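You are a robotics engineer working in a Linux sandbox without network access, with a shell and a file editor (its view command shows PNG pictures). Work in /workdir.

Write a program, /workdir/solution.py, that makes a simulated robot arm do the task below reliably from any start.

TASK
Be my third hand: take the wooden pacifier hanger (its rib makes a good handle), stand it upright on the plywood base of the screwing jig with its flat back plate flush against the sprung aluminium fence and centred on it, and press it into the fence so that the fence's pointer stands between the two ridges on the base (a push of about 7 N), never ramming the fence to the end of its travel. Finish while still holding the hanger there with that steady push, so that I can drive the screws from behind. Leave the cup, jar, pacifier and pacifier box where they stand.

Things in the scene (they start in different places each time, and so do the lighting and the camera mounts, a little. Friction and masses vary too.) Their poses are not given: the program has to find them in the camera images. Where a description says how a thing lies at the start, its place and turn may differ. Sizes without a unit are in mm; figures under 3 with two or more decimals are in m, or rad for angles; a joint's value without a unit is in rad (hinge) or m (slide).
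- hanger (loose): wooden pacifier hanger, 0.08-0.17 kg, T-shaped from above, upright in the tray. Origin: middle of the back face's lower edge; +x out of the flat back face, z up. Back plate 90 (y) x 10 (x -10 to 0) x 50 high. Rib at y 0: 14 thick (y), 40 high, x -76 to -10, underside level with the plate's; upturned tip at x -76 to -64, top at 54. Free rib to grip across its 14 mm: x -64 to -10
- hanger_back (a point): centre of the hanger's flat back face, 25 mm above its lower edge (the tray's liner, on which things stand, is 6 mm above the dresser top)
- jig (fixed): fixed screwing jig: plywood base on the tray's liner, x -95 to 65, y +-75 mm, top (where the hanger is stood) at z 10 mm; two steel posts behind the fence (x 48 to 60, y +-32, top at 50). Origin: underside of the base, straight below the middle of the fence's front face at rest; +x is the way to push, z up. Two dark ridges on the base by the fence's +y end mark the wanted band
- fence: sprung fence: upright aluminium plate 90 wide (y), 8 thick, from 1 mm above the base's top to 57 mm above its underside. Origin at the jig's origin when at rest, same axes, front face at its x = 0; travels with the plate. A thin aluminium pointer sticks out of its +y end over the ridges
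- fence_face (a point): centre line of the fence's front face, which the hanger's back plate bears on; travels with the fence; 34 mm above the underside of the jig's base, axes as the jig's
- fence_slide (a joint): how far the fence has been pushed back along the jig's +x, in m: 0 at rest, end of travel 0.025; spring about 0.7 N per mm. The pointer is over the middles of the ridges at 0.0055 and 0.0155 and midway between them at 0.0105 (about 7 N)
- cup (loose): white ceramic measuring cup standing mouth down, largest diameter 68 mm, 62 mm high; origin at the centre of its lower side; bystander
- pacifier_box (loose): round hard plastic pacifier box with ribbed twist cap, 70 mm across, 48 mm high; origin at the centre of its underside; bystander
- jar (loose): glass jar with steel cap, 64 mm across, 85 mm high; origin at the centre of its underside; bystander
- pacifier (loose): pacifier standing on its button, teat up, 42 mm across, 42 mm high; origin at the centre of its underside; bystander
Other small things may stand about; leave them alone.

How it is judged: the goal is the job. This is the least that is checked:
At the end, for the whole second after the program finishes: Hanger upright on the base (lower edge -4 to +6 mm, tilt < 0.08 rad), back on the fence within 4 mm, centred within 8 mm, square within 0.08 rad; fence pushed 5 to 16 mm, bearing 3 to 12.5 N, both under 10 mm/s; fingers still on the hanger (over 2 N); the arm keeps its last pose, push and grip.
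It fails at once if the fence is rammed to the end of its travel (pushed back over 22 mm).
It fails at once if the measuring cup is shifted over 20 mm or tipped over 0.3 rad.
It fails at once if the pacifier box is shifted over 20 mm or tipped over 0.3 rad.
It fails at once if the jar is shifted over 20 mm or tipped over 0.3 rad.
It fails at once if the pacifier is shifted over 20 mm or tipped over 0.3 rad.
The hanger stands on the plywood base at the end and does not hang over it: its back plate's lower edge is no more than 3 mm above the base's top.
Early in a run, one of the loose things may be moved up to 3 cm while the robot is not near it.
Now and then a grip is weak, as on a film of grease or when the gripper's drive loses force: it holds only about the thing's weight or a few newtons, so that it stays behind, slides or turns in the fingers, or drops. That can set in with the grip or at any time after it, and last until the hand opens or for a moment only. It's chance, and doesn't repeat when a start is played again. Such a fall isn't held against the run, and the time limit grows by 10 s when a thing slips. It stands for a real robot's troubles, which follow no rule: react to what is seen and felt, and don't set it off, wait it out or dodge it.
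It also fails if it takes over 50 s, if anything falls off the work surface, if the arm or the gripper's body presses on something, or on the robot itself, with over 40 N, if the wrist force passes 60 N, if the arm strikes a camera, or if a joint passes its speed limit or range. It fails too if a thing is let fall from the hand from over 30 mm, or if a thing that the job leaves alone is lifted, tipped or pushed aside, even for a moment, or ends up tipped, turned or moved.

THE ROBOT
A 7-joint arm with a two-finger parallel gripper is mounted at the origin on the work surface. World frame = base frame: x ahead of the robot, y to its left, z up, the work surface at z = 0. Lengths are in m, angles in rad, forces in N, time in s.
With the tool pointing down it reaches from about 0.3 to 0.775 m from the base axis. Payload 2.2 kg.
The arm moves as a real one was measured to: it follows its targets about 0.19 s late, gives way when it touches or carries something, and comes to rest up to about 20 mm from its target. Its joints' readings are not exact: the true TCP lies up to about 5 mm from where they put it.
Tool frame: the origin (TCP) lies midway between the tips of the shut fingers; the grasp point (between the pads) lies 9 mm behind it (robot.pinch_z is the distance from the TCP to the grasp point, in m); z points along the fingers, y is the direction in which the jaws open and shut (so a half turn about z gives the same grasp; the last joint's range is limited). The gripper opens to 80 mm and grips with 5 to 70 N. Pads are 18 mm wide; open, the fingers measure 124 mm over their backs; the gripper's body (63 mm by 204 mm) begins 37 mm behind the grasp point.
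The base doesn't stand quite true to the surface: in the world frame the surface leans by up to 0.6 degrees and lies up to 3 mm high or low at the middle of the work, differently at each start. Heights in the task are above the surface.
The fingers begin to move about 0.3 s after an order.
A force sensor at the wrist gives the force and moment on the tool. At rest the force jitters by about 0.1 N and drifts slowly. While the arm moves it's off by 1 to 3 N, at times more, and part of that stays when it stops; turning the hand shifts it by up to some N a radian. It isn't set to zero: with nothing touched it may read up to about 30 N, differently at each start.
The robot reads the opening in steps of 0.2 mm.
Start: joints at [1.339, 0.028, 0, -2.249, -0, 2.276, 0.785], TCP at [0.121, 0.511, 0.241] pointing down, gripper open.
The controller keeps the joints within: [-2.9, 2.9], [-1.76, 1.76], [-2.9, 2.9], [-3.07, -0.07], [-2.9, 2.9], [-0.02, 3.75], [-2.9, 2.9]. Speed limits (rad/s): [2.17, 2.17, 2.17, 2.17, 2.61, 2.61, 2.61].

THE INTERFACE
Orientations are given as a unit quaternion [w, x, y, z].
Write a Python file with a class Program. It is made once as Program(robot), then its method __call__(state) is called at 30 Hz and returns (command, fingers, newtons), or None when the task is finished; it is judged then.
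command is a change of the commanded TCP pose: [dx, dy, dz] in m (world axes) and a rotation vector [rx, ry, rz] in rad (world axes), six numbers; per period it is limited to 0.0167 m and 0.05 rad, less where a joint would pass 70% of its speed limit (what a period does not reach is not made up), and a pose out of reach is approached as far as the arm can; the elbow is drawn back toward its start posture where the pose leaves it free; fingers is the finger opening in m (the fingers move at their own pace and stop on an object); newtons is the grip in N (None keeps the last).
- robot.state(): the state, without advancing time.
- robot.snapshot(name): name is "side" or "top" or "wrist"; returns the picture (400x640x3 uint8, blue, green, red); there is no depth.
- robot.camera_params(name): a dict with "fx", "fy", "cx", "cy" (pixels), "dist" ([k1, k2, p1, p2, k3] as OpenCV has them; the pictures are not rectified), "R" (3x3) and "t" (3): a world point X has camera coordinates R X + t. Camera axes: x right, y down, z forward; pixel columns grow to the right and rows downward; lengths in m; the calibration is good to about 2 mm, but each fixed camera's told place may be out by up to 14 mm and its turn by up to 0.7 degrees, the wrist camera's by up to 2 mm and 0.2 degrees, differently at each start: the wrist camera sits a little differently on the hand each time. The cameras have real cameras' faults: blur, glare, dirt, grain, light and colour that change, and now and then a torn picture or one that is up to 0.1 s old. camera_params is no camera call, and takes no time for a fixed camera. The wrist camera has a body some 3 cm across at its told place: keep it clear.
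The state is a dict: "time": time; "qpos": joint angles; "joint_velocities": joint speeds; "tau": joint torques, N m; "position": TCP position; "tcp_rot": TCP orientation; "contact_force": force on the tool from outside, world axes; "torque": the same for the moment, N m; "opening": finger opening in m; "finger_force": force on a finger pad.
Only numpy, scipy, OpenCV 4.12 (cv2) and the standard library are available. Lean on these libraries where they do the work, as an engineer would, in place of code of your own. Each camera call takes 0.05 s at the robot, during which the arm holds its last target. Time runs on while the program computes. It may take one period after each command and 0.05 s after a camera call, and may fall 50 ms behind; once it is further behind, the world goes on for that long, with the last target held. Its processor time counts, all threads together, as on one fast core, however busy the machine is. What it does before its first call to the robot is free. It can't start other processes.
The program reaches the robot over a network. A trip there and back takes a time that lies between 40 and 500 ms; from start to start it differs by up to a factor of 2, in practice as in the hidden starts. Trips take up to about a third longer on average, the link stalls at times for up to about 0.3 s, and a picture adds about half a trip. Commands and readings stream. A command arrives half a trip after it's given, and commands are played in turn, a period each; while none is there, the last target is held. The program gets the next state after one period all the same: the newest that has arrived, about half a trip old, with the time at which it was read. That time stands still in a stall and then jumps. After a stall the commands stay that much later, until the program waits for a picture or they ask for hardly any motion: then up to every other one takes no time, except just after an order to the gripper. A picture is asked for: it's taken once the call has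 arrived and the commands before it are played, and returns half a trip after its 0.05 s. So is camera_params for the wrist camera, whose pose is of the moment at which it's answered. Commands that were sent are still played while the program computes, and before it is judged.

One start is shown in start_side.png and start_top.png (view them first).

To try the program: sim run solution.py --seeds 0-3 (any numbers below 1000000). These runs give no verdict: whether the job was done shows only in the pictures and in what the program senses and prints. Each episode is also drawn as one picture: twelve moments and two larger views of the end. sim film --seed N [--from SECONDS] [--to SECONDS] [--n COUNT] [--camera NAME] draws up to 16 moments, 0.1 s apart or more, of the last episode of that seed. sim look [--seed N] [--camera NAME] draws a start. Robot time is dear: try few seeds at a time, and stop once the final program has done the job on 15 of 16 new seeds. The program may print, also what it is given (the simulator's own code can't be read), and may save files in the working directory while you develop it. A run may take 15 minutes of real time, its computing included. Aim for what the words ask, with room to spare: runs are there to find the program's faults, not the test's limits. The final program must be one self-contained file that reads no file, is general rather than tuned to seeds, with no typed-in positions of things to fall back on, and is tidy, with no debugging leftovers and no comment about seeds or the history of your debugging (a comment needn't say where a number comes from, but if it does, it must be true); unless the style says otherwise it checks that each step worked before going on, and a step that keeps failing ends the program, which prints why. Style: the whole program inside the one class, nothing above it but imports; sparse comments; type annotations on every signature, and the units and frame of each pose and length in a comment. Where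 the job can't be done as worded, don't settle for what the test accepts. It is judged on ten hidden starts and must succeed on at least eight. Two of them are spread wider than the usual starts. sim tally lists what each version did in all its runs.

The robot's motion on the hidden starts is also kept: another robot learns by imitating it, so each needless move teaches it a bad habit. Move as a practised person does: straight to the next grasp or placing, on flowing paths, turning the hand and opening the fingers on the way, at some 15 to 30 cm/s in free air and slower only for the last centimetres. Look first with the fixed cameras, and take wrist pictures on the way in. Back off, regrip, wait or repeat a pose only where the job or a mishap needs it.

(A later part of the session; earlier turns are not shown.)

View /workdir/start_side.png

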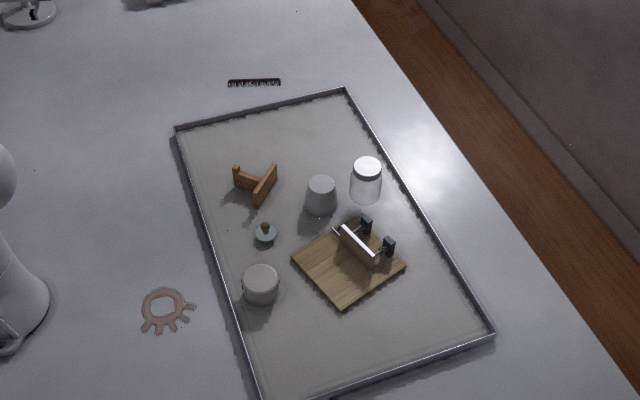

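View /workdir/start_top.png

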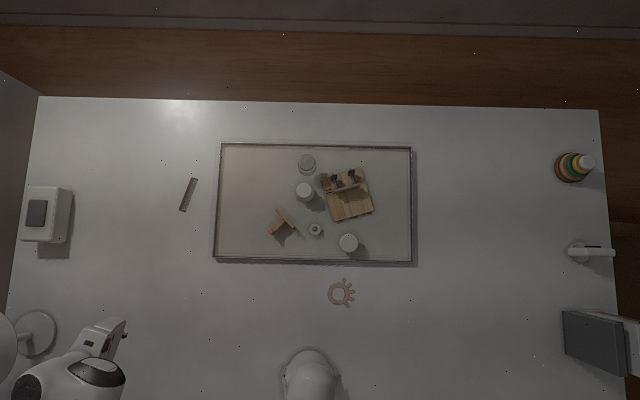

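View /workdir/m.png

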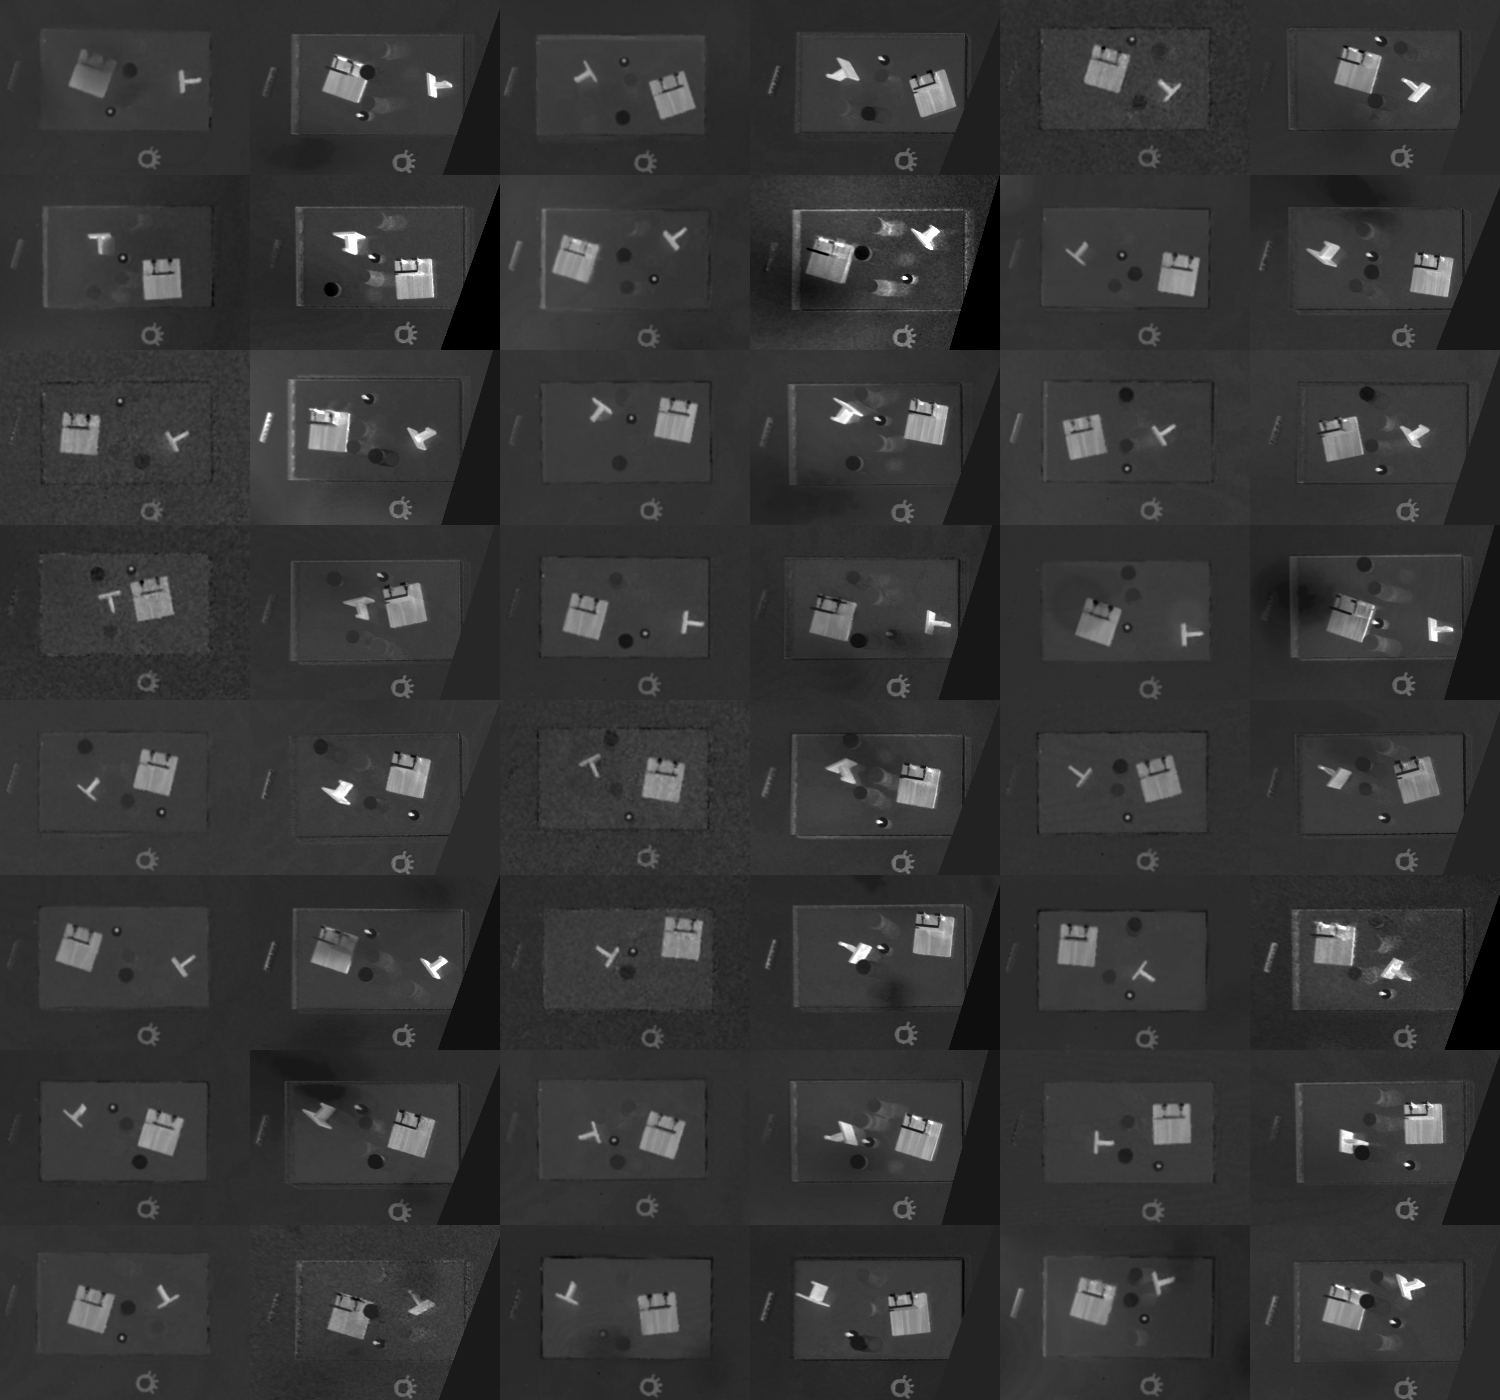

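```bash
cd /workdir; cat > vis.py <<'E'
import itertools
from typing import Any, Iterator

import cv2
import numpy as np
from scipy.spatial.transform import Rotation


class Program:
    LINER = 0.006  # m, world z of the tray's liner
    # Boxes [low corner, high corner] in m, in the thing's own frame
    HANGER = 1e-3 * np.array([[[-10, -45, 0], [0, 45, 50]], [[-76, -7, 0], [-10, 7, 40]],
                              [[-76, -7, 40], [-64, 7, 54]]])
    JIG = 1e-3 * np.array([[[-95, -75, 0], [65, 75, 10]], [[0, -45, 11], [8, 45, 57]],
                           [[48, 22, 10], [60, 42, 50]], [[48, -42, 10], [60, -22, 50]]])
    # Bystanders, m: largest radius, height, and (radius, height) of the rims that show
    ROUND = {"jar": (0.032, 0.085, ((0.029, 0.085),)), "box": (0.035, 0.048, ((0.033, 0.047),)),
             "cup": (0.034, 0.062, ((0.025, 0.062),)), "pacifier": (0.021, 0.042, ((0.021, 0.014),))}

    @staticmethod
    def _pose(place: Any, yaw: float = 0.0, pitch: float = 0.0, roll: float = 0.0) -> np.ndarray:
        pose = np.eye(4)
        pose[:3, :3] = Rotation.from_euler("ZYX", [yaw, pitch, roll]).as_matrix()
        pose[:3, 3] = place
        return pose

    @staticmethod
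    def _apply(pose: np.ndarray, points: np.ndarray) -> np.ndarray:
        return points @ pose[:3, :3].T + pose[:3, 3]

    @staticmethod
    def _yaw(pose: np.ndarray) -> float:
        return float(np.arctan2(pose[1, 0], pose[0, 0]))

    @staticmethod
    def _corners(boxes: np.ndarray) -> np.ndarray:
        return np.array([list(itertools.product(*box.T)) for box in boxes])

    def _view(self, picture: np.ndarray, lens: dict, pose: np.ndarray) -> dict:
        # pose: camera in the world frame, m
        colour = cv2.GaussianBlur(cv2.medianBlur(picture, 3).astype(np.float32), (0, 0), 0.7) + 6
        return {"colour": colour, "wood": cv2.log(colour[..., 2] / colour[..., 0]), "lens": lens,
                "pose": pose, "blind": []}

    def _project(self, view: dict, points: np.ndarray) -> np.ndarray:
        # points: world frame, m; returns pixels
        lens = view["lens"]
        local = (points - view["pose"][:3, 3]) @ view["pose"][:3, :3]
        flat = local[..., :2] / np.maximum(local[..., 2:], 1e-3)
        flat = flat * (1 + lens["dist"][0] * np.minimum(np.sum(flat * flat, -1, keepdims=True), 4))
        return (flat * [lens["fx"], lens["fy"]] + [lens["cx"], lens["cy"]]).astype(np.float32)

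    def _plan(self, view: dict, key: str, centre: np.ndarray, half: Any, step: float) -> tuple:
        # The picture laid onto the level plane through centre (world, m): rows along x, columns along y
        nx, ny = (np.broadcast_to(half, 2) / step).round().astype(int)
        grid = np.mgrid[-nx:nx + 1, -ny:ny + 1, 0:1][..., 0].transpose(1, 2, 0) * step + centre
        pixels = self._project(view, grid)
        return cv2.remap(view[key], pixels, None, cv2.INTER_LINEAR, borderMode=cv2.BORDER_REPLICATE), grid

    def _match(self, view: dict, boxes: np.ndarray, guess: np.ndarray, turns: np.ndarray, reach: float) -> tuple:
        # Slides the thing's wooden outline up to reach (m) from guess (world), for each turn about the vertical
        jig = boxes is self.JIG
        step, half = (0.004, 0.14) if jig else (0.003, 0.09)
        corners = self._apply(guess, self._corners(boxes))
        centre = corners[0].mean(0) if jig else (corners.min((0, 1)) + corners.max((0, 1))) / 2
        plan, _ = self._plan(view, "wood", centre, half + reach, step)
        plan = np.clip(plan - np.percentile(plan, 30), -0.1, 0.6).astype(np.float32)
        eye, n = view["pose"][:3, 3], round(half / step)
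        scores, poses = [], []
        for turn in turns:
            spin = self._pose(centre, turn) @ self._pose(-centre)
            points = self._apply(spin, corners)
            points = eye + (points - eye) * (centre[2] - eye[2]) / (points[..., 2:] - eye[2])
            cells = (16 * ((points - centre)[..., 1::-1] / step + n)).astype(np.int32)
            shape = np.zeros((2 * n + 1, 2 * n + 1), np.uint8)
            for k, box in enumerate(cells):
                cv2.fillConvexPoly(shape, cv2.convexHull(box), 60 if jig and k else 255, cv2.LINE_AA, 4)
            shape = cv2.GaussianBlur(shape.astype(np.float32) / 255, (0, 0), 0.8)
            surround = cv2.GaussianBlur(shape, (0, 0), 0.012 / step)
            kernel = shape - surround + (0.3 * (shape - shape.mean()) if jig else 0)
            response = cv2.matchTemplate(plan, kernel, cv2.TM_CCORR) / np.linalg.norm(kernel)
            _, best, _, (col, row) = cv2.minMaxLoc(response)
            shift = (np.array([row, col]) - (np.array(response.shape) - 1) / 2) * step
            scores.append(best)
            poses.append(self._pose([*shift, 0]) @ spin @ guess)
        return np.array(scores), poses

    def _blobs(self, views: list, size: float, avoid: Any, count: int) -> list:
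        # Centres (world, m) of the most wood-coloured patches of about that size (m) within reach
        step, total = 0.008, 0.0
        for view in views:
            plan, grid = self._plan(view, "wood", np.array([0.5, 0, 0.03]), (0.36, 0.6), step)
            plan = cv2.morphologyEx(plan, cv2.MORPH_TOPHAT, np.ones((25, 25), np.uint8))
            if avoid is not None:
                local = self._apply(np.linalg.inv(avoid), grid)
                plan[(np.abs(local[..., 0] + 0.015) < 0.1) & (np.abs(local[..., 1]) < 0.095)] = 0
            total = total + cv2.GaussianBlur(np.clip(plan - 0.1, 0, 0.5), (0, 0), size / 3 / step)
        radius = np.linalg.norm(grid[..., :2], axis=-1)
        total[(radius < 0.3) | (radius > 0.82)] = 0
        found = []
        for _ in range(count):
            found.append(grid.reshape(-1, 3)[total.argmax()])
            total[np.linalg.norm(grid - found[-1], axis=-1) < size] = 0
        return found

    def _search(self, views: list, boxes: np.ndarray, rests: list, places: list) -> tuple:
        # Best pose in each view (world, m) over all turns, resting poses and candidate places
        turns = np.arange(0, 2 * np.pi, np.pi / 18)
        best = None
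        for place, rest in itertools.product(places, rests):
            guess = self._pose([*place[:2], self.LINER]) @ rest
            guess[:2, 3] += place[:2] - self._apply(guess, self._corners(boxes)).mean((0, 1))[:2]
            matches = [self._match(view, boxes, guess, turns, 0.045) for view in views]
            total = sum(scores for scores, _ in matches) / len(views)
            k = int(total.argmax())
            if best is None or total[k] > best[0]:
                best = total[k], [poses[k] for _, poses in matches], total
        return best

    def _edges(self, boxes: np.ndarray) -> tuple:
        # Points on the edges (thing's frame, m) and the edges' directions
        points, along = [], []
        for k, box in enumerate(boxes):
            others = np.delete(boxes, k, 0)
            for axis, i, j in itertools.product(range(3), range(2), range(2)):
                line = np.empty((max(2, round((box[1, axis] - box[0, axis]) / 0.004)), 3))
                line[:, axis] = np.linspace(box[0, axis] + 0.002, box[1, axis] - 0.002, len(line))
                line[:, axis - 1], line[:, axis - 2] = box[i, axis - 1], box[j, axis - 2]
                seam = np.all((line[:, None] > others[:, 0] - 1e-4) & (line[:, None] < others[:, 1] + 1e-4), -1)
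                points.append(line[~seam.any(1)])
                along.append(np.tile(np.eye(3)[axis], (len(points[-1]), 1)))
        return np.vstack(points), np.vstack(along)

    def _hidden(self, view: dict, points: np.ndarray, solids: list) -> np.ndarray:
        # points: world, m; solids: (pose, boxes) pairs
        hidden = np.zeros(len(points), bool)
        for pose, boxes in solids:
            inverse = np.linalg.inv(pose)
            eye = self._apply(inverse, view["pose"][:3, 3])
            rays = (self._apply(inverse, points) - eye + 1e-9)[:, None]
            low, high = (boxes[:, 0] + 2e-4 - eye) / rays, (boxes[:, 1] - 2e-4 - eye) / rays
            enter, leave = np.minimum(low, high).max(-1), np.maximum(low, high).min(-1)
            hidden |= ((enter < leave) & (enter < 1) & (leave > 0)).any(1)
        return hidden

    def _fit(self, view: dict, boxes: np.ndarray, guess: np.ndarray, spread: Any, spans: tuple = (7, 5, 3, 2, 2)) -> tuple:
        # Draws the edges onto the picture. guess: world, m; spread: how far it may be out along (m) and
        # about (rad) the thing's own axes. Returns the pose and the share of the visible edges found.
        model, along = self._edges(boxes)
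        pose, moved, share = guess.copy(), np.zeros(6), 0.0
        prior = 1 / np.square(spread)
        for span in spans:
            points = self._apply(pose, model)
            pixels = self._project(view, points)
            tangent = self._project(view, self._apply(pose, model + 1e-3 * along)) - pixels
            length = np.linalg.norm(tangent, axis=1)
            keep = ~self._hidden(view, points, [(pose, boxes)] + view["blind"]) & (length > 0.3 * np.median(length))
            keep &= np.all((pixels > 6) & (pixels < [634, 394]), axis=1)
            if keep.sum() < 20:
                return guess, 0.0
            local, pixels, tangent = model[keep], pixels[keep], tangent[keep] / length[keep, None]
            normal = tangent[:, ::-1] * [1, -1]
            offsets = np.arange(-span - 1.5, span + 1.6, 0.5)
            probe = pixels[:, None] + offsets[:, None] * normal[:, None]
            profile = sum(cv2.remap(view["colour"], (probe + k * tangent[:, None]).astype(np.float32), None,
                                    cv2.INTER_LINEAR, borderMode=cv2.BORDER_REPLICATE) for k in (-1.5, 0, 1.5))
            slope = (profile[:, 4:] - profile[:, :-4]) / profile.mean(1, keepdims=True)
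            strength = np.hypot(slope.mean(-1), 2.5 * (slope[..., 2] - slope[..., 0]))
            before, here, after = strength[:, :-2], strength[:, 1:-1], strength[:, 2:]
            offsets = offsets[3:-3]
            merit = np.sqrt(here) * (here >= before) * (here > after) * np.exp(-0.7 * (offsets / span) ** 2)
            at = np.arange(len(local)), merit.argmax(1)
            bend = np.minimum(before[at] - 2 * here[at] + after[at], -1e-6)
            miss = offsets[at[1]] + np.clip(0.25 * (before[at] - after[at]) / bend, -0.25, 0.25)
            trust = np.clip(here[at] / 0.2, 0, 1) * (merit[at] > 0)
            nudges = [np.eye(3)[k] for k in range(3)] + [np.cross(np.eye(3)[k], local) for k in range(3)]
            jacobian = np.stack([np.sum((self._project(view, self._apply(pose, local + 1e-3 * nudge)) - pixels)
                                        * normal, 1) / 1e-3 for nudge in nudges], 1)
            change = np.zeros(6)
            for scale in (0.8, 0.5, 0.35, 0.3):
                weight = trust / (1 + ((miss - jacobian @ change) / (scale * span)) ** 2) ** 2 / 4
                change = np.linalg.solve(jacobian.T * weight @ jacobian + np.diag(prior),
                                         jacobian.T @ (weight * miss) - prior * moved)
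            moved += change
            pose = pose @ self._pose(change[:3], *change[:2:-1])
            share = float(np.mean((np.abs(miss - jacobian @ change) < 1.0) & (trust > 0.25)))
        return pose, share
E
cat > dv.py <<'E'
import pickle,cv2,numpy as np
def load(s): return pickle.load(open(f'data/s{s}.pkl','rb'))
def fixed(P,d,c):
    p=d[c+'_p'];T=np.eye(4);T[:3,:3]=p['R'];T[:3,3]=p['t'];return P._view(d[c],p,np.linalg.inv(T))
def draw(P,v,items,k=3,im=None):
    im=cv2.resize(np.clip((v['colour']-6)*110/v['colour'].mean(),0,255).astype('u1'),None,fx=k,fy=k,interpolation=cv2.INTER_CUBIC) if im is None else im
    for T,b,col in items:
        pts=P._apply(T,P._edges(b)[0]);h=P._hidden(v,pts,[(T,b)]+[x for x in v['blind']])
        for u in P._project(v,pts[~h]): cv2.circle(im,tuple(np.clip((u+.5)*k-.5,-9e3,9e3).round().astype(int).tolist()),1,col,-1)
    return im
def crop(im,c,h):
    im=cv2.copyMakeBorder(im,h,h,h,h,0);x,y=int(c[0])+h,int(c[1])+h
    return im[y-h:y+h,x-h:x+h]
def tile(L,n):
    L=L+[np.zeros_like(L[0])]*(-len(L)%n);return np.vstack([np.hstack(L[i:i+n]) for i in range(0,len(L),n)])
E
cat > t1.py <<'E'
from dv import *;from vis import Program;import time
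cv2.setNumThreads(1)
np.set_printoptions(precision=1,suppress=True)
P=Program();L=[]
for s in range(24):
    d=load(s);t=time.time();V=[fixed(P,d,c) for c in('top','side')]
    sj,J,tj=P._search(V,P.JIG,[np.eye(4)],P._blobs(V,.15,None,1))
    av=J[0].copy();av[:3,3]=(J[0]+J[1])[:3,3]/2
    sh,H,th=P._search(V,P.HANGER,[np.eye(4)],P._blobs(V,.07,av,2))
    t1=time.time()-t
    sp=[.01,.01,1e-4,1e-3,1e-3,.1]
    Jf=[P._fit(v,P.JIG,T,sp,(3,2,2)) for v,T in zip(V,J)];Hf=[P._fit(v,P.HANGER,T,sp,(3,2,2)) for v,T in zip(V,H)]
    sec=lambda t:np.roll(t,-t.argmax())[5:-4].max()
    print(s,'%.2f %.2f | %.2f %.2f %.2f %.2f'%(t1,time.time()-t,sj,sec(tj),sh,sec(th)),[(round(np.degrees(P._yaw(T))),round(q,2)) for T,q in Jf+Hf],(Jf[0][0]-Jf[1][0])[:2,3]*1e3,(Hf[0][0]-Hf[1][0])[:2,3]*1e3,Jf[0][0][:2,3]*1e3,Hf[0][0][:2,3]*1e3)
    for i,k in((0,3),(1,1.5)):
        im=draw(P,V[i],[(Jf[i][0],P.JIG,(0,255,0)),(Hf[i][0],P.HANGER,(255,0,0))],k)
        L+= [crop(im,P._project(V[i],T[:3,3])*k,95) for T in (Jf[i][0],Hf[i][0])]
cv2.imwrite('m.png',tile(L,12))
log,pics=pickle.load(open('data/p1.pkl','rb'))
d=load(3);V=[fixed(P,d,c) for c in('top','side')]
J=P._search(V,P.JIG,[np.eye(4)],P._blobs(V,.15,None,1))[1][0];H=P._search(V,P.HANGER,[np.eye(4)],P._blobs(V,.07,J,2))[1][0]
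L=[]
for im,c,st in pics:
    v=fixed(P,{'w':im,'w_p':c},'w');it=[]
    for b,T in((P.JIG,J),(P.HANGER,H)):
        t=time.time()
        sc,po=P._match(v,b,T,np.radians(np.arange(-15,16,5)),.05);t1=time.time()-t
        F,q=P._fit(v,b,po[sc.argmax()],[.01,.01,.008,.015,.015,.1]);it.append((F,b,(0,255,0)))
        print('%.3f %.3f %.2f %.2f'%(t1,time.time()-t,sc.max(),q),F[:3,3]*1e3,np.degrees([P._yaw(F),F[2,0],F[2,1]]))
    L.append(draw(P,v,it,1.5))
cv2.imwrite('m2.png',tile(L[1:],2))
E
python3 t1.py
```

View /workdir/m.png

View /workdir/m2.png

```text
0 0.15 0.18 | 4.45 4.34 5.00 1.97 [(160, 0.37), (160, 0.28), (96, 0.77), (95, 0.85)] [3.4 8.3] [14.   0.8] [578.4 145.6] [ 572.  -220.3]
1 0.14 0.16 | 6.29 5.96 4.62 3.53 [(18, 0.98), (19, 0.43), (-59, 0.81), (-59, 0.82)] [ 4.8 32.5] [-10.2  32. ] [ 538.3 -184.3] [617.3 134.5]
2 0.14 0.16 | 6.56 6.18 5.40 3.79 [(-17, 0.96), (-16, 0.9), (-133, 0.86), (-132, 0.89)] [ 0.1 -9.6] [-0.8 -8.4] [643.4  71.2] [ 527.5 -189.6]
3 0.14 0.16 | 7.94 7.35 5.45 4.24 [(3, 0.98), (3, 0.7), (1, 0.77), (2, 0.78)] [-2.2 -4.9] [-1.4  0.7] [ 501.6 -146.8] [662.2 102.7]
4 0.14 0.16 | 6.88 6.82 5.52 4.27 [(162, 0.69), (164, 0.42), (129, 0.83), (130, 0.87)] [2.2 3.4] [-4.4  6.5] [554.9 208.6] [ 635.8 -177.9]
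5 0.14 0.16 | 6.87 6.74 4.06 2.99 [(171, 0.74), (172, 0.56), (140, 0.88), (141, 0.88)] [ 5.7 -1.1] [  3.6 -11.5] [ 491.8 -213.9] [569.5 202.9]
6 0.13 0.16 | 7.68 7.00 4.62 3.14 [(-5, 0.91), (-5, 0.91), (120, 0.85), (119, 0.87)] [-15.1 -18.1] [-10.7 -17.6] [582.8 183.4] [ 532.  -180.4]
7 0.13 0.16 | 7.75 7.19 5.06 3.97 [(-11, 0.97), (-11, 0.87), (-37, 0.78), (-36, 0.92)] [  5.7 -10.7] [  4.1 -14.6] [ 638.7 -206.4] [679.8  88.6]
8 0.13 0.15 | 6.34 5.78 4.56 3.20 [(11, 0.93), (11, 0.79), (122, 0.83), (123, 0.85)] [ 6.  12.9] [5.7 8.9] [570.4 168.9] [ 555.7 -129.2]
9 0.14 0.16 | 5.64 5.38 3.63 2.49 [(11, 0.52), (11, 0.67), (12, 0.87), (12, 0.84)] [12.  -4.2] [26.2 -0.3] [ 612.  -107.9] [626.   64.5]
10 0.13 0.16 | 5.06 4.52 4.72 3.09 [(165, 0.5), (165, 0.44), (83, 0.8), (84, 0.9)] [  2.9 -22.6] [  1.6 -17. ] [507.2 170.8] [ 512.8 -232. ]
11 0.14 0.16 | 4.15 4.03 4.96 3.36 [(161, 0.7), (161, 0.3), (93, 0.79), (93, 0.87)] [ 11.3 -15.9] [-19.   -3.4] [501.5 115.2] [ 462.8 -228.4]
12 0.14 0.16 | 6.06 6.02 5.25 3.75 [(-14, 0.62), (-12, 0.63), (140, 0.88), (141, 0.86)] [ 7.2 -1.8] [13.7 -1.5] [ 621.4 -124. ] [526.6 157.2]
13 0.13 0.15 | 6.35 6.15 3.79 2.74 [(-10, 0.6), (-10, 0.81), (25, 0.88), (24, 0.84)] [ 4.1 10.4] [20.6  7.2] [ 582.2 -153.6] [663.4 142.4]
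14 0.14 0.16 | 5.46 4.81 3.24 2.44 [(15, 0.89), (16, 0.63), (-127, 0.83), (-126, 0.9)] [ 2.1 18.6] [ 0.6 22.2] [ 603.3 -131.3] [585.5 159.6]
15 0.13 0.16 | 4.17 3.77 4.95 3.48 [(162, 0.36), (162, 0.4), (126, 0.97), (127, 0.85)] [ 2.  11.1] [6.7 6.2] [582.9 198.7] [ 529.2 -210.7]
16 0.13 0.16 | 6.17 5.89 5.07 3.60 [(-6, 0.85), (-9, 0.44), (-123, 0.83), (-122, 0.86)] [-7.4 -4.4] [-14.2  -5. ] [ 666.3 -231. ] [568.9  48.7]
17 0.13 0.15 | 6.71 6.25 4.28 3.10 [(-6, 0.91), (-5, 0.88), (53, 0.94), (54, 0.88)] [-5.7 13.1] [-6.8 14.3] [637.6 192.8] [522.8 -51.7]
18 0.13 0.15 | 6.60 6.00 3.44 2.57 [(-17, 0.93), (-17, 0.84), (137, 0.95), (138, 0.88)] [ 3.6 -9.9] [  2.4 -20.3] [ 590.1 -147.2] [622.8 213.3]
19 0.13 0.15 | 6.53 6.34 4.32 3.30 [(-17, 0.91), (-17, 0.87), (-72, 0.83), (-71, 0.82)] [ 5.3 12.9] [3.4 8.7] [ 577.4 -153.4] [571.9 111.7]
20 0.13 0.15 | 7.16 6.57 5.13 2.36 [(2, 0.93), (1, 0.85), (88, 0.93), (87, 0.78)] [-2.6 -6.8] [-2.9  1.6] [ 623.7 -187.6] [531.1 122. ]
21 0.14 0.16 | 4.86 4.70 3.51 2.26 [(-17, 0.4), (-17, 0.71), (-149, 0.84), (-150, 0.78)] [ 5.6 28.8] [24.5 16.5] [562.9 140.7] [ 590.6 -172.9]
22 0.14 0.16 | 6.21 5.67 4.40 3.31 [(6, 0.88), (6, 0.8), (156, 0.91), (157, 0.93)] [ 0.6 -9.1] [  2.6 -11.5] [ 564. -132.] [598.8 234.8]
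23 0.13 0.15 | 5.92 5.66 5.13 3.65 [(-16, 0.48), (-15, 0.84), (106, 0.67), (106, 0.9)] [10.1 -1.4] [13.5 -7. ] [604.4 130.5] [ 663.8 -118.9]
0.006 0.018 5.64 0.68 [ 501.2 -147.1    1.3] [ 3.7  0.4 -0.2]
0.005 0.012 4.69 0.99 [661.4 107.4   0.6] [ 3.4 -0.1  0.3]
0.006 0.017 3.35 0.22 [ 501.5 -155.1    2.9] [ 9.6  0.2 -0.1]
0.005 0.013 5.22 0.93 [660.4 109.2   0.8] [ 3.6 -0.1 -0. ]
0.006 0.016 7.31 0.90 [ 499.5 -140.8    0.4] [ 3.8  0.3 -0.3]
0.005 0.007 2.18 0.00 [677.   83.2   6. ] [-15.   0.   0.]
0.006 0.017 6.96 0.78 [ 499.8 -139.5    0.4] [ 3.9  0.4 -0.3]
0.005 0.011 0.65 0.08 [641.2  63.8   6. ] [15. -0.  0.]
0.006 0.018 6.83 0.81 [ 501.5 -141.8    1. ] [ 3.9  0.3 -0.4]
0.005 0.012 5.98 0.80 [684.5 105.3  -1.8] [ 4.1  0.2 -0.1]
```

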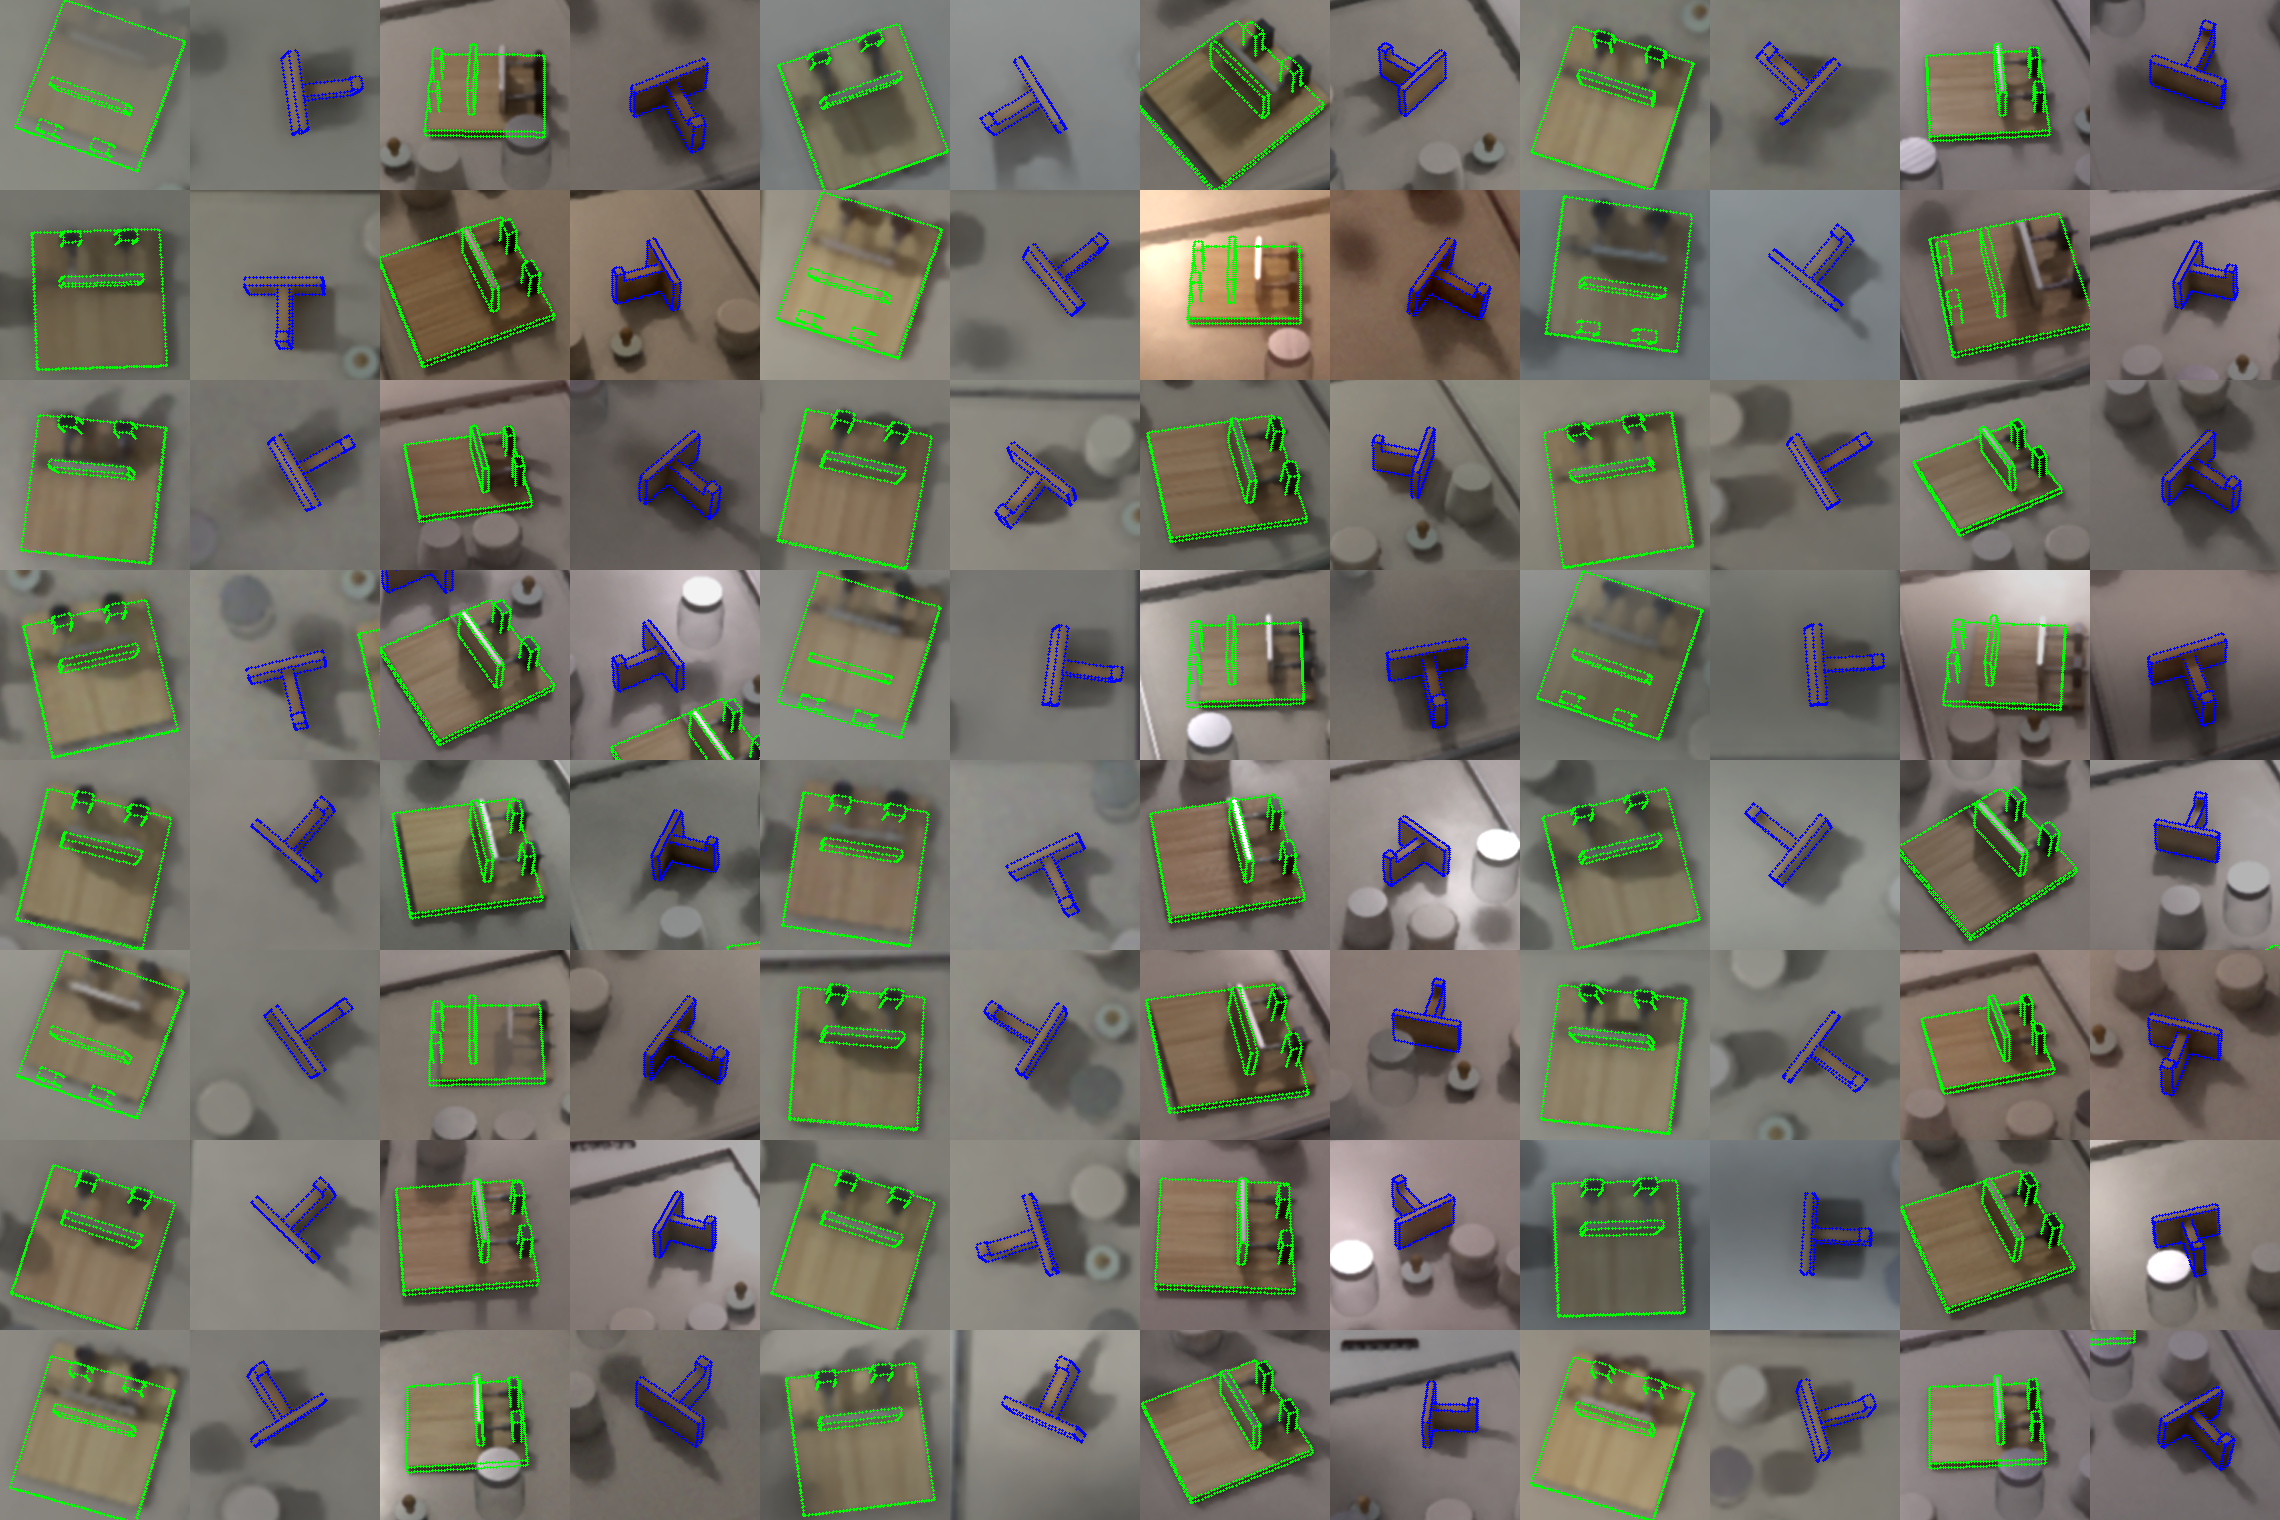

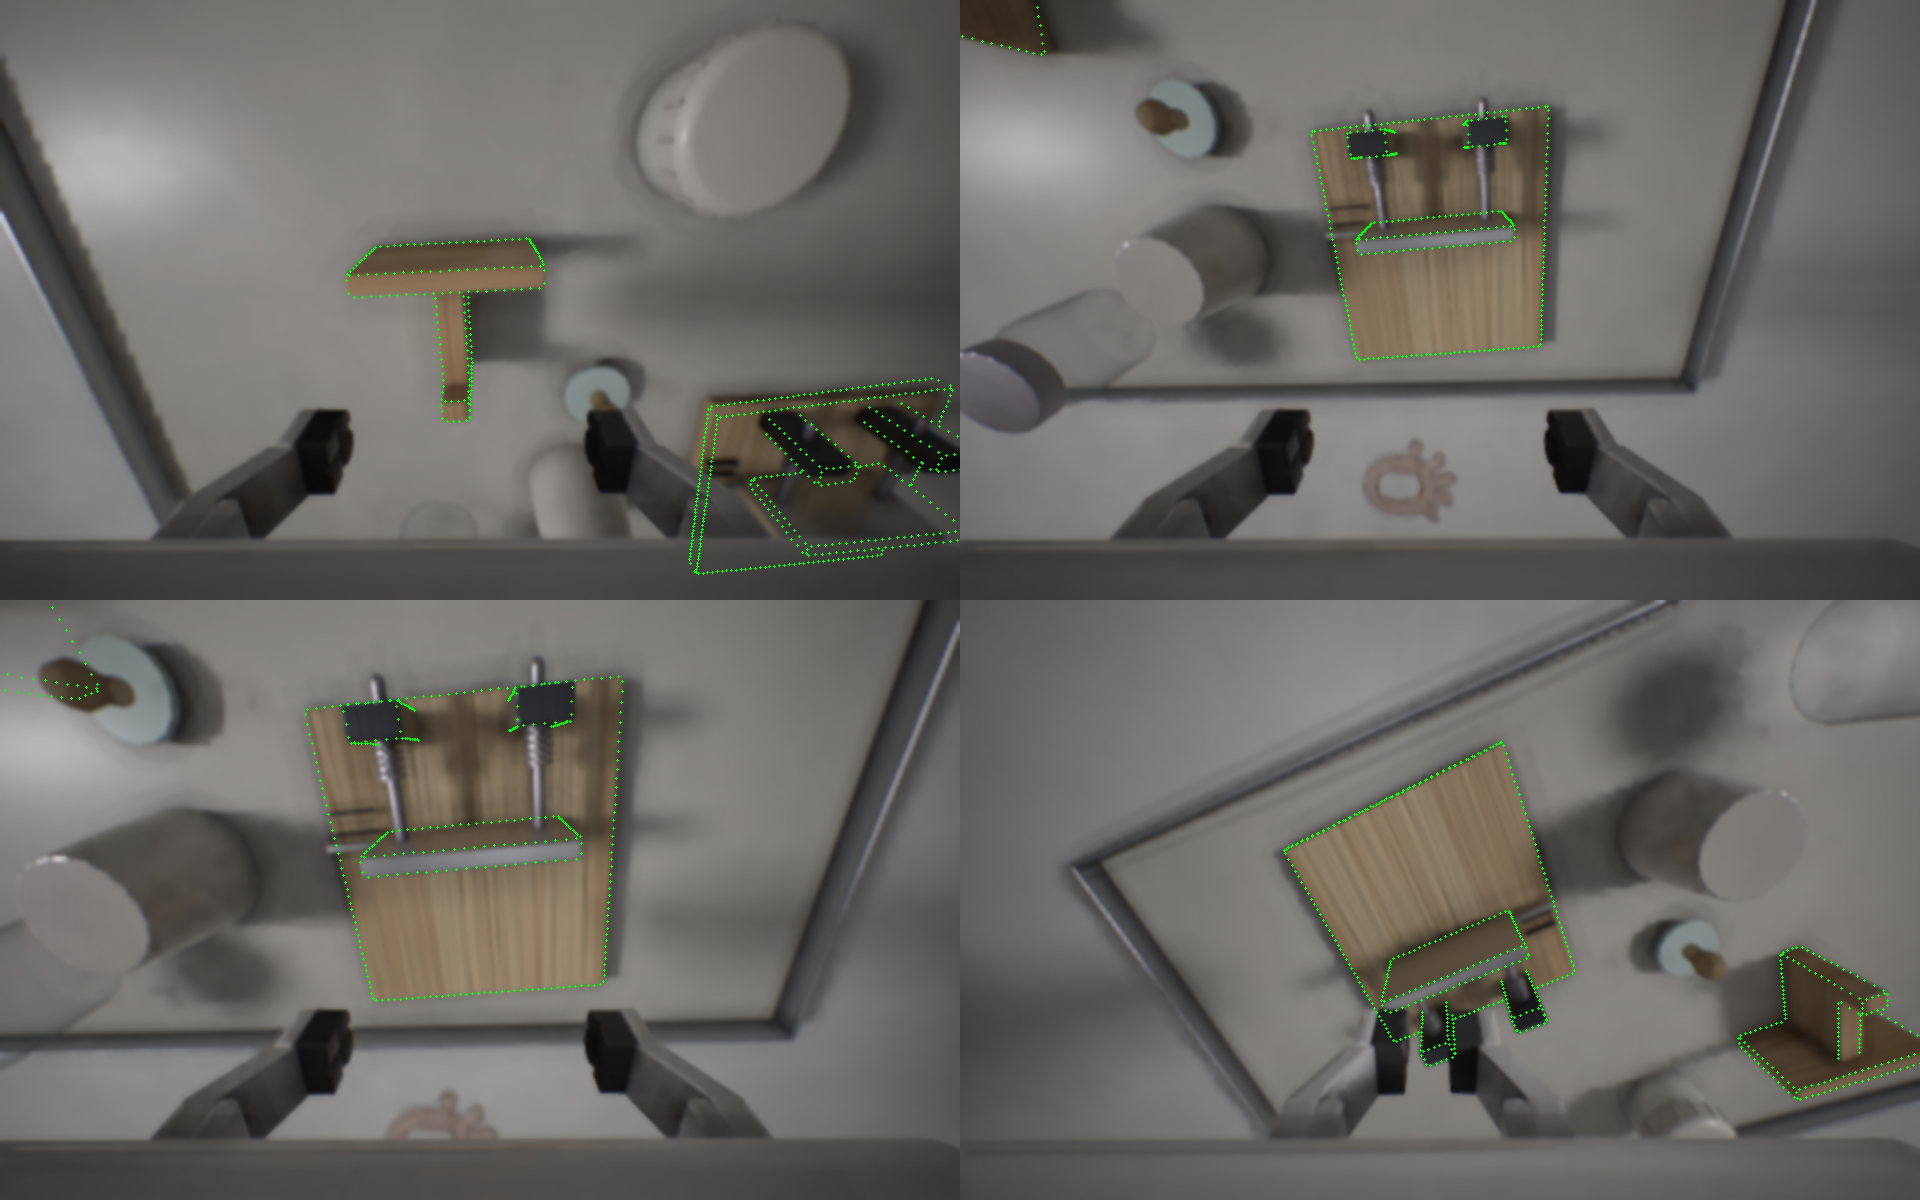

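```bash
cd /workdir; cat >> vis.py <<'E'

    def _rings(self, view: dict, centre: np.ndarray, half: Any, radius: float, height: float) -> tuple:
        # How much of a level circle (radius, height over centre: m) shows around each place of the plan
        step = 0.002
        plan, grid = self._plan(view, "colour", centre + [0, 0, height], half, step)
        plan = cv2.log(plan)
        cos = sin = power = 0.0
        for layer in (plan[..., 1], 2 * (plan[..., 2] - plan[..., 0])):
            layer = cv2.GaussianBlur(layer, (0, 0), 0.8)
            gx, gy = cv2.Sobel(layer, -1, 0, 1) / 8, cv2.Sobel(layer, -1, 1, 0) / 8
            cos, sin, power = cos + gx * gx - gy * gy, sin + 2 * gx * gy, power + gx * gx + gy * gy
        power = power + 6 * np.median(power[::3, ::3]) + 2e-5
        x, y = np.mgrid[-21:22, -21:22]
        ring = np.exp(-0.5 * (np.hypot(x, y) - radius / step) ** 2)
        ring, angle = ring / ring.sum(), 2 * np.arctan2(y, x)
        return (cv2.filter2D(cos / power, -1, ring * np.cos(angle))
                + cv2.filter2D(sin / power, -1, ring * np.sin(angle))), grid
E
cat > t2.py <<'E'
from dv import *;from vis import Program;import time
np.set_printoptions(precision=2,suppress=True,linewidth=200)
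P=Program()
log,pics=pickle.load(open('data/p1.pkl','rb'))
V=[fixed(P,{'w':im,'w_p':c},'w') for im,c,st in pics]
L=[]
for name,i,uv,hs in(('cup',2,(135,185),(.062,)),('cup',4,(520,165),(.062,)),('box',1,(510,75),(.048,.045,.04)),('box',0,(425,95),(.048,.045,.04)),('jar',0,(298,332),(.085,)),('jar',2,(25,255),(.085,)),('pac',2,(148,80),(.008,.012,.016,.02)),('pac',4,(485,232),(.008,.012,.016,.02))):
  v=V[i];l=v['lens']
  for h in hs:
    d=v['pose'][:3,:3]@[(uv[0]-l['cx'])/l['fx'],(uv[1]-l['cy'])/l['fy'],1];o=v['pose'][:3,3];c=o+d*(h+.0005-o[2])/d[2];c[2]=.0005
    rs=np.arange(.018,.038,.001);S=[P._rings(v,c,.06,r,h) for r in rs];m=[s[20:-20,20:-20].max() for s,g in S];k=np.argmax(m)
    print(name,h,rs[k].round(3),round(m[k],2),S[k][1][20:-20,20:-20].reshape(-1,3)[S[k][0][20:-20,20:-20].argmax()]*1e3)
for s in (0,4,9,16,20,22):
  d=load(s);W=[fixed(P,d,c) for c in('top','side')]
  for v in W:
    for r,h in((.029,.085),(.024,.062),(.033,.047)):
      L.append(np.clip(P._rings(v,np.array([.56,0,.006]),(.22,.3),r,h)[0]*400,0,255).astype('u1')[::-1,::-1])
cv2.imwrite('m.png',tile(L,6))
E
python3 t2.py
```

View /workdir/m.png

```text
cup 0.062 0.024 0.42 [482.37  20.34  62.5 ]
cup 0.062 0.024 0.34 [484.4  19.1  62.5]
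box 0.048 0.032 0.65 [715.7  -15.19  48.5 ]
box 0.045 0.032 0.66 [715.99 -17.47  45.5 ]
box 0.04 0.033 0.66 [716.47 -21.29  40.5 ]
box 0.048 0.032 0.63 [717.57 -15.74  48.5 ]
box 0.045 0.032 0.61 [717.71 -17.02  45.5 ]
box 0.04 0.033 0.64 [717.96 -19.15  40.5 ]
jar 0.085 0.026 0.7 [429.09 122.65  85.5 ]
jar 0.085 0.026 0.58 [427.8  122.82  85.5 ]
pac 0.008 0.021 0.59 [566.81  22.45   8.5 ]
pac 0.012 0.021 0.58 [566.5   21.64  12.5 ]
pac 0.016 0.021 0.59 [566.19  18.84  16.5 ]
pac 0.02 0.02 0.58 [565.87  14.03  20.5 ]
pac 0.008 0.021 0.46 [574.32  19.5    8.5 ]
pac 0.012 0.021 0.45 [571.02  17.06  12.5 ]
pac 0.016 0.02 0.44 [565.72  14.62  16.5 ]
pac 0.02 0.02 0.44 [564.41  12.18  20.5 ]
```

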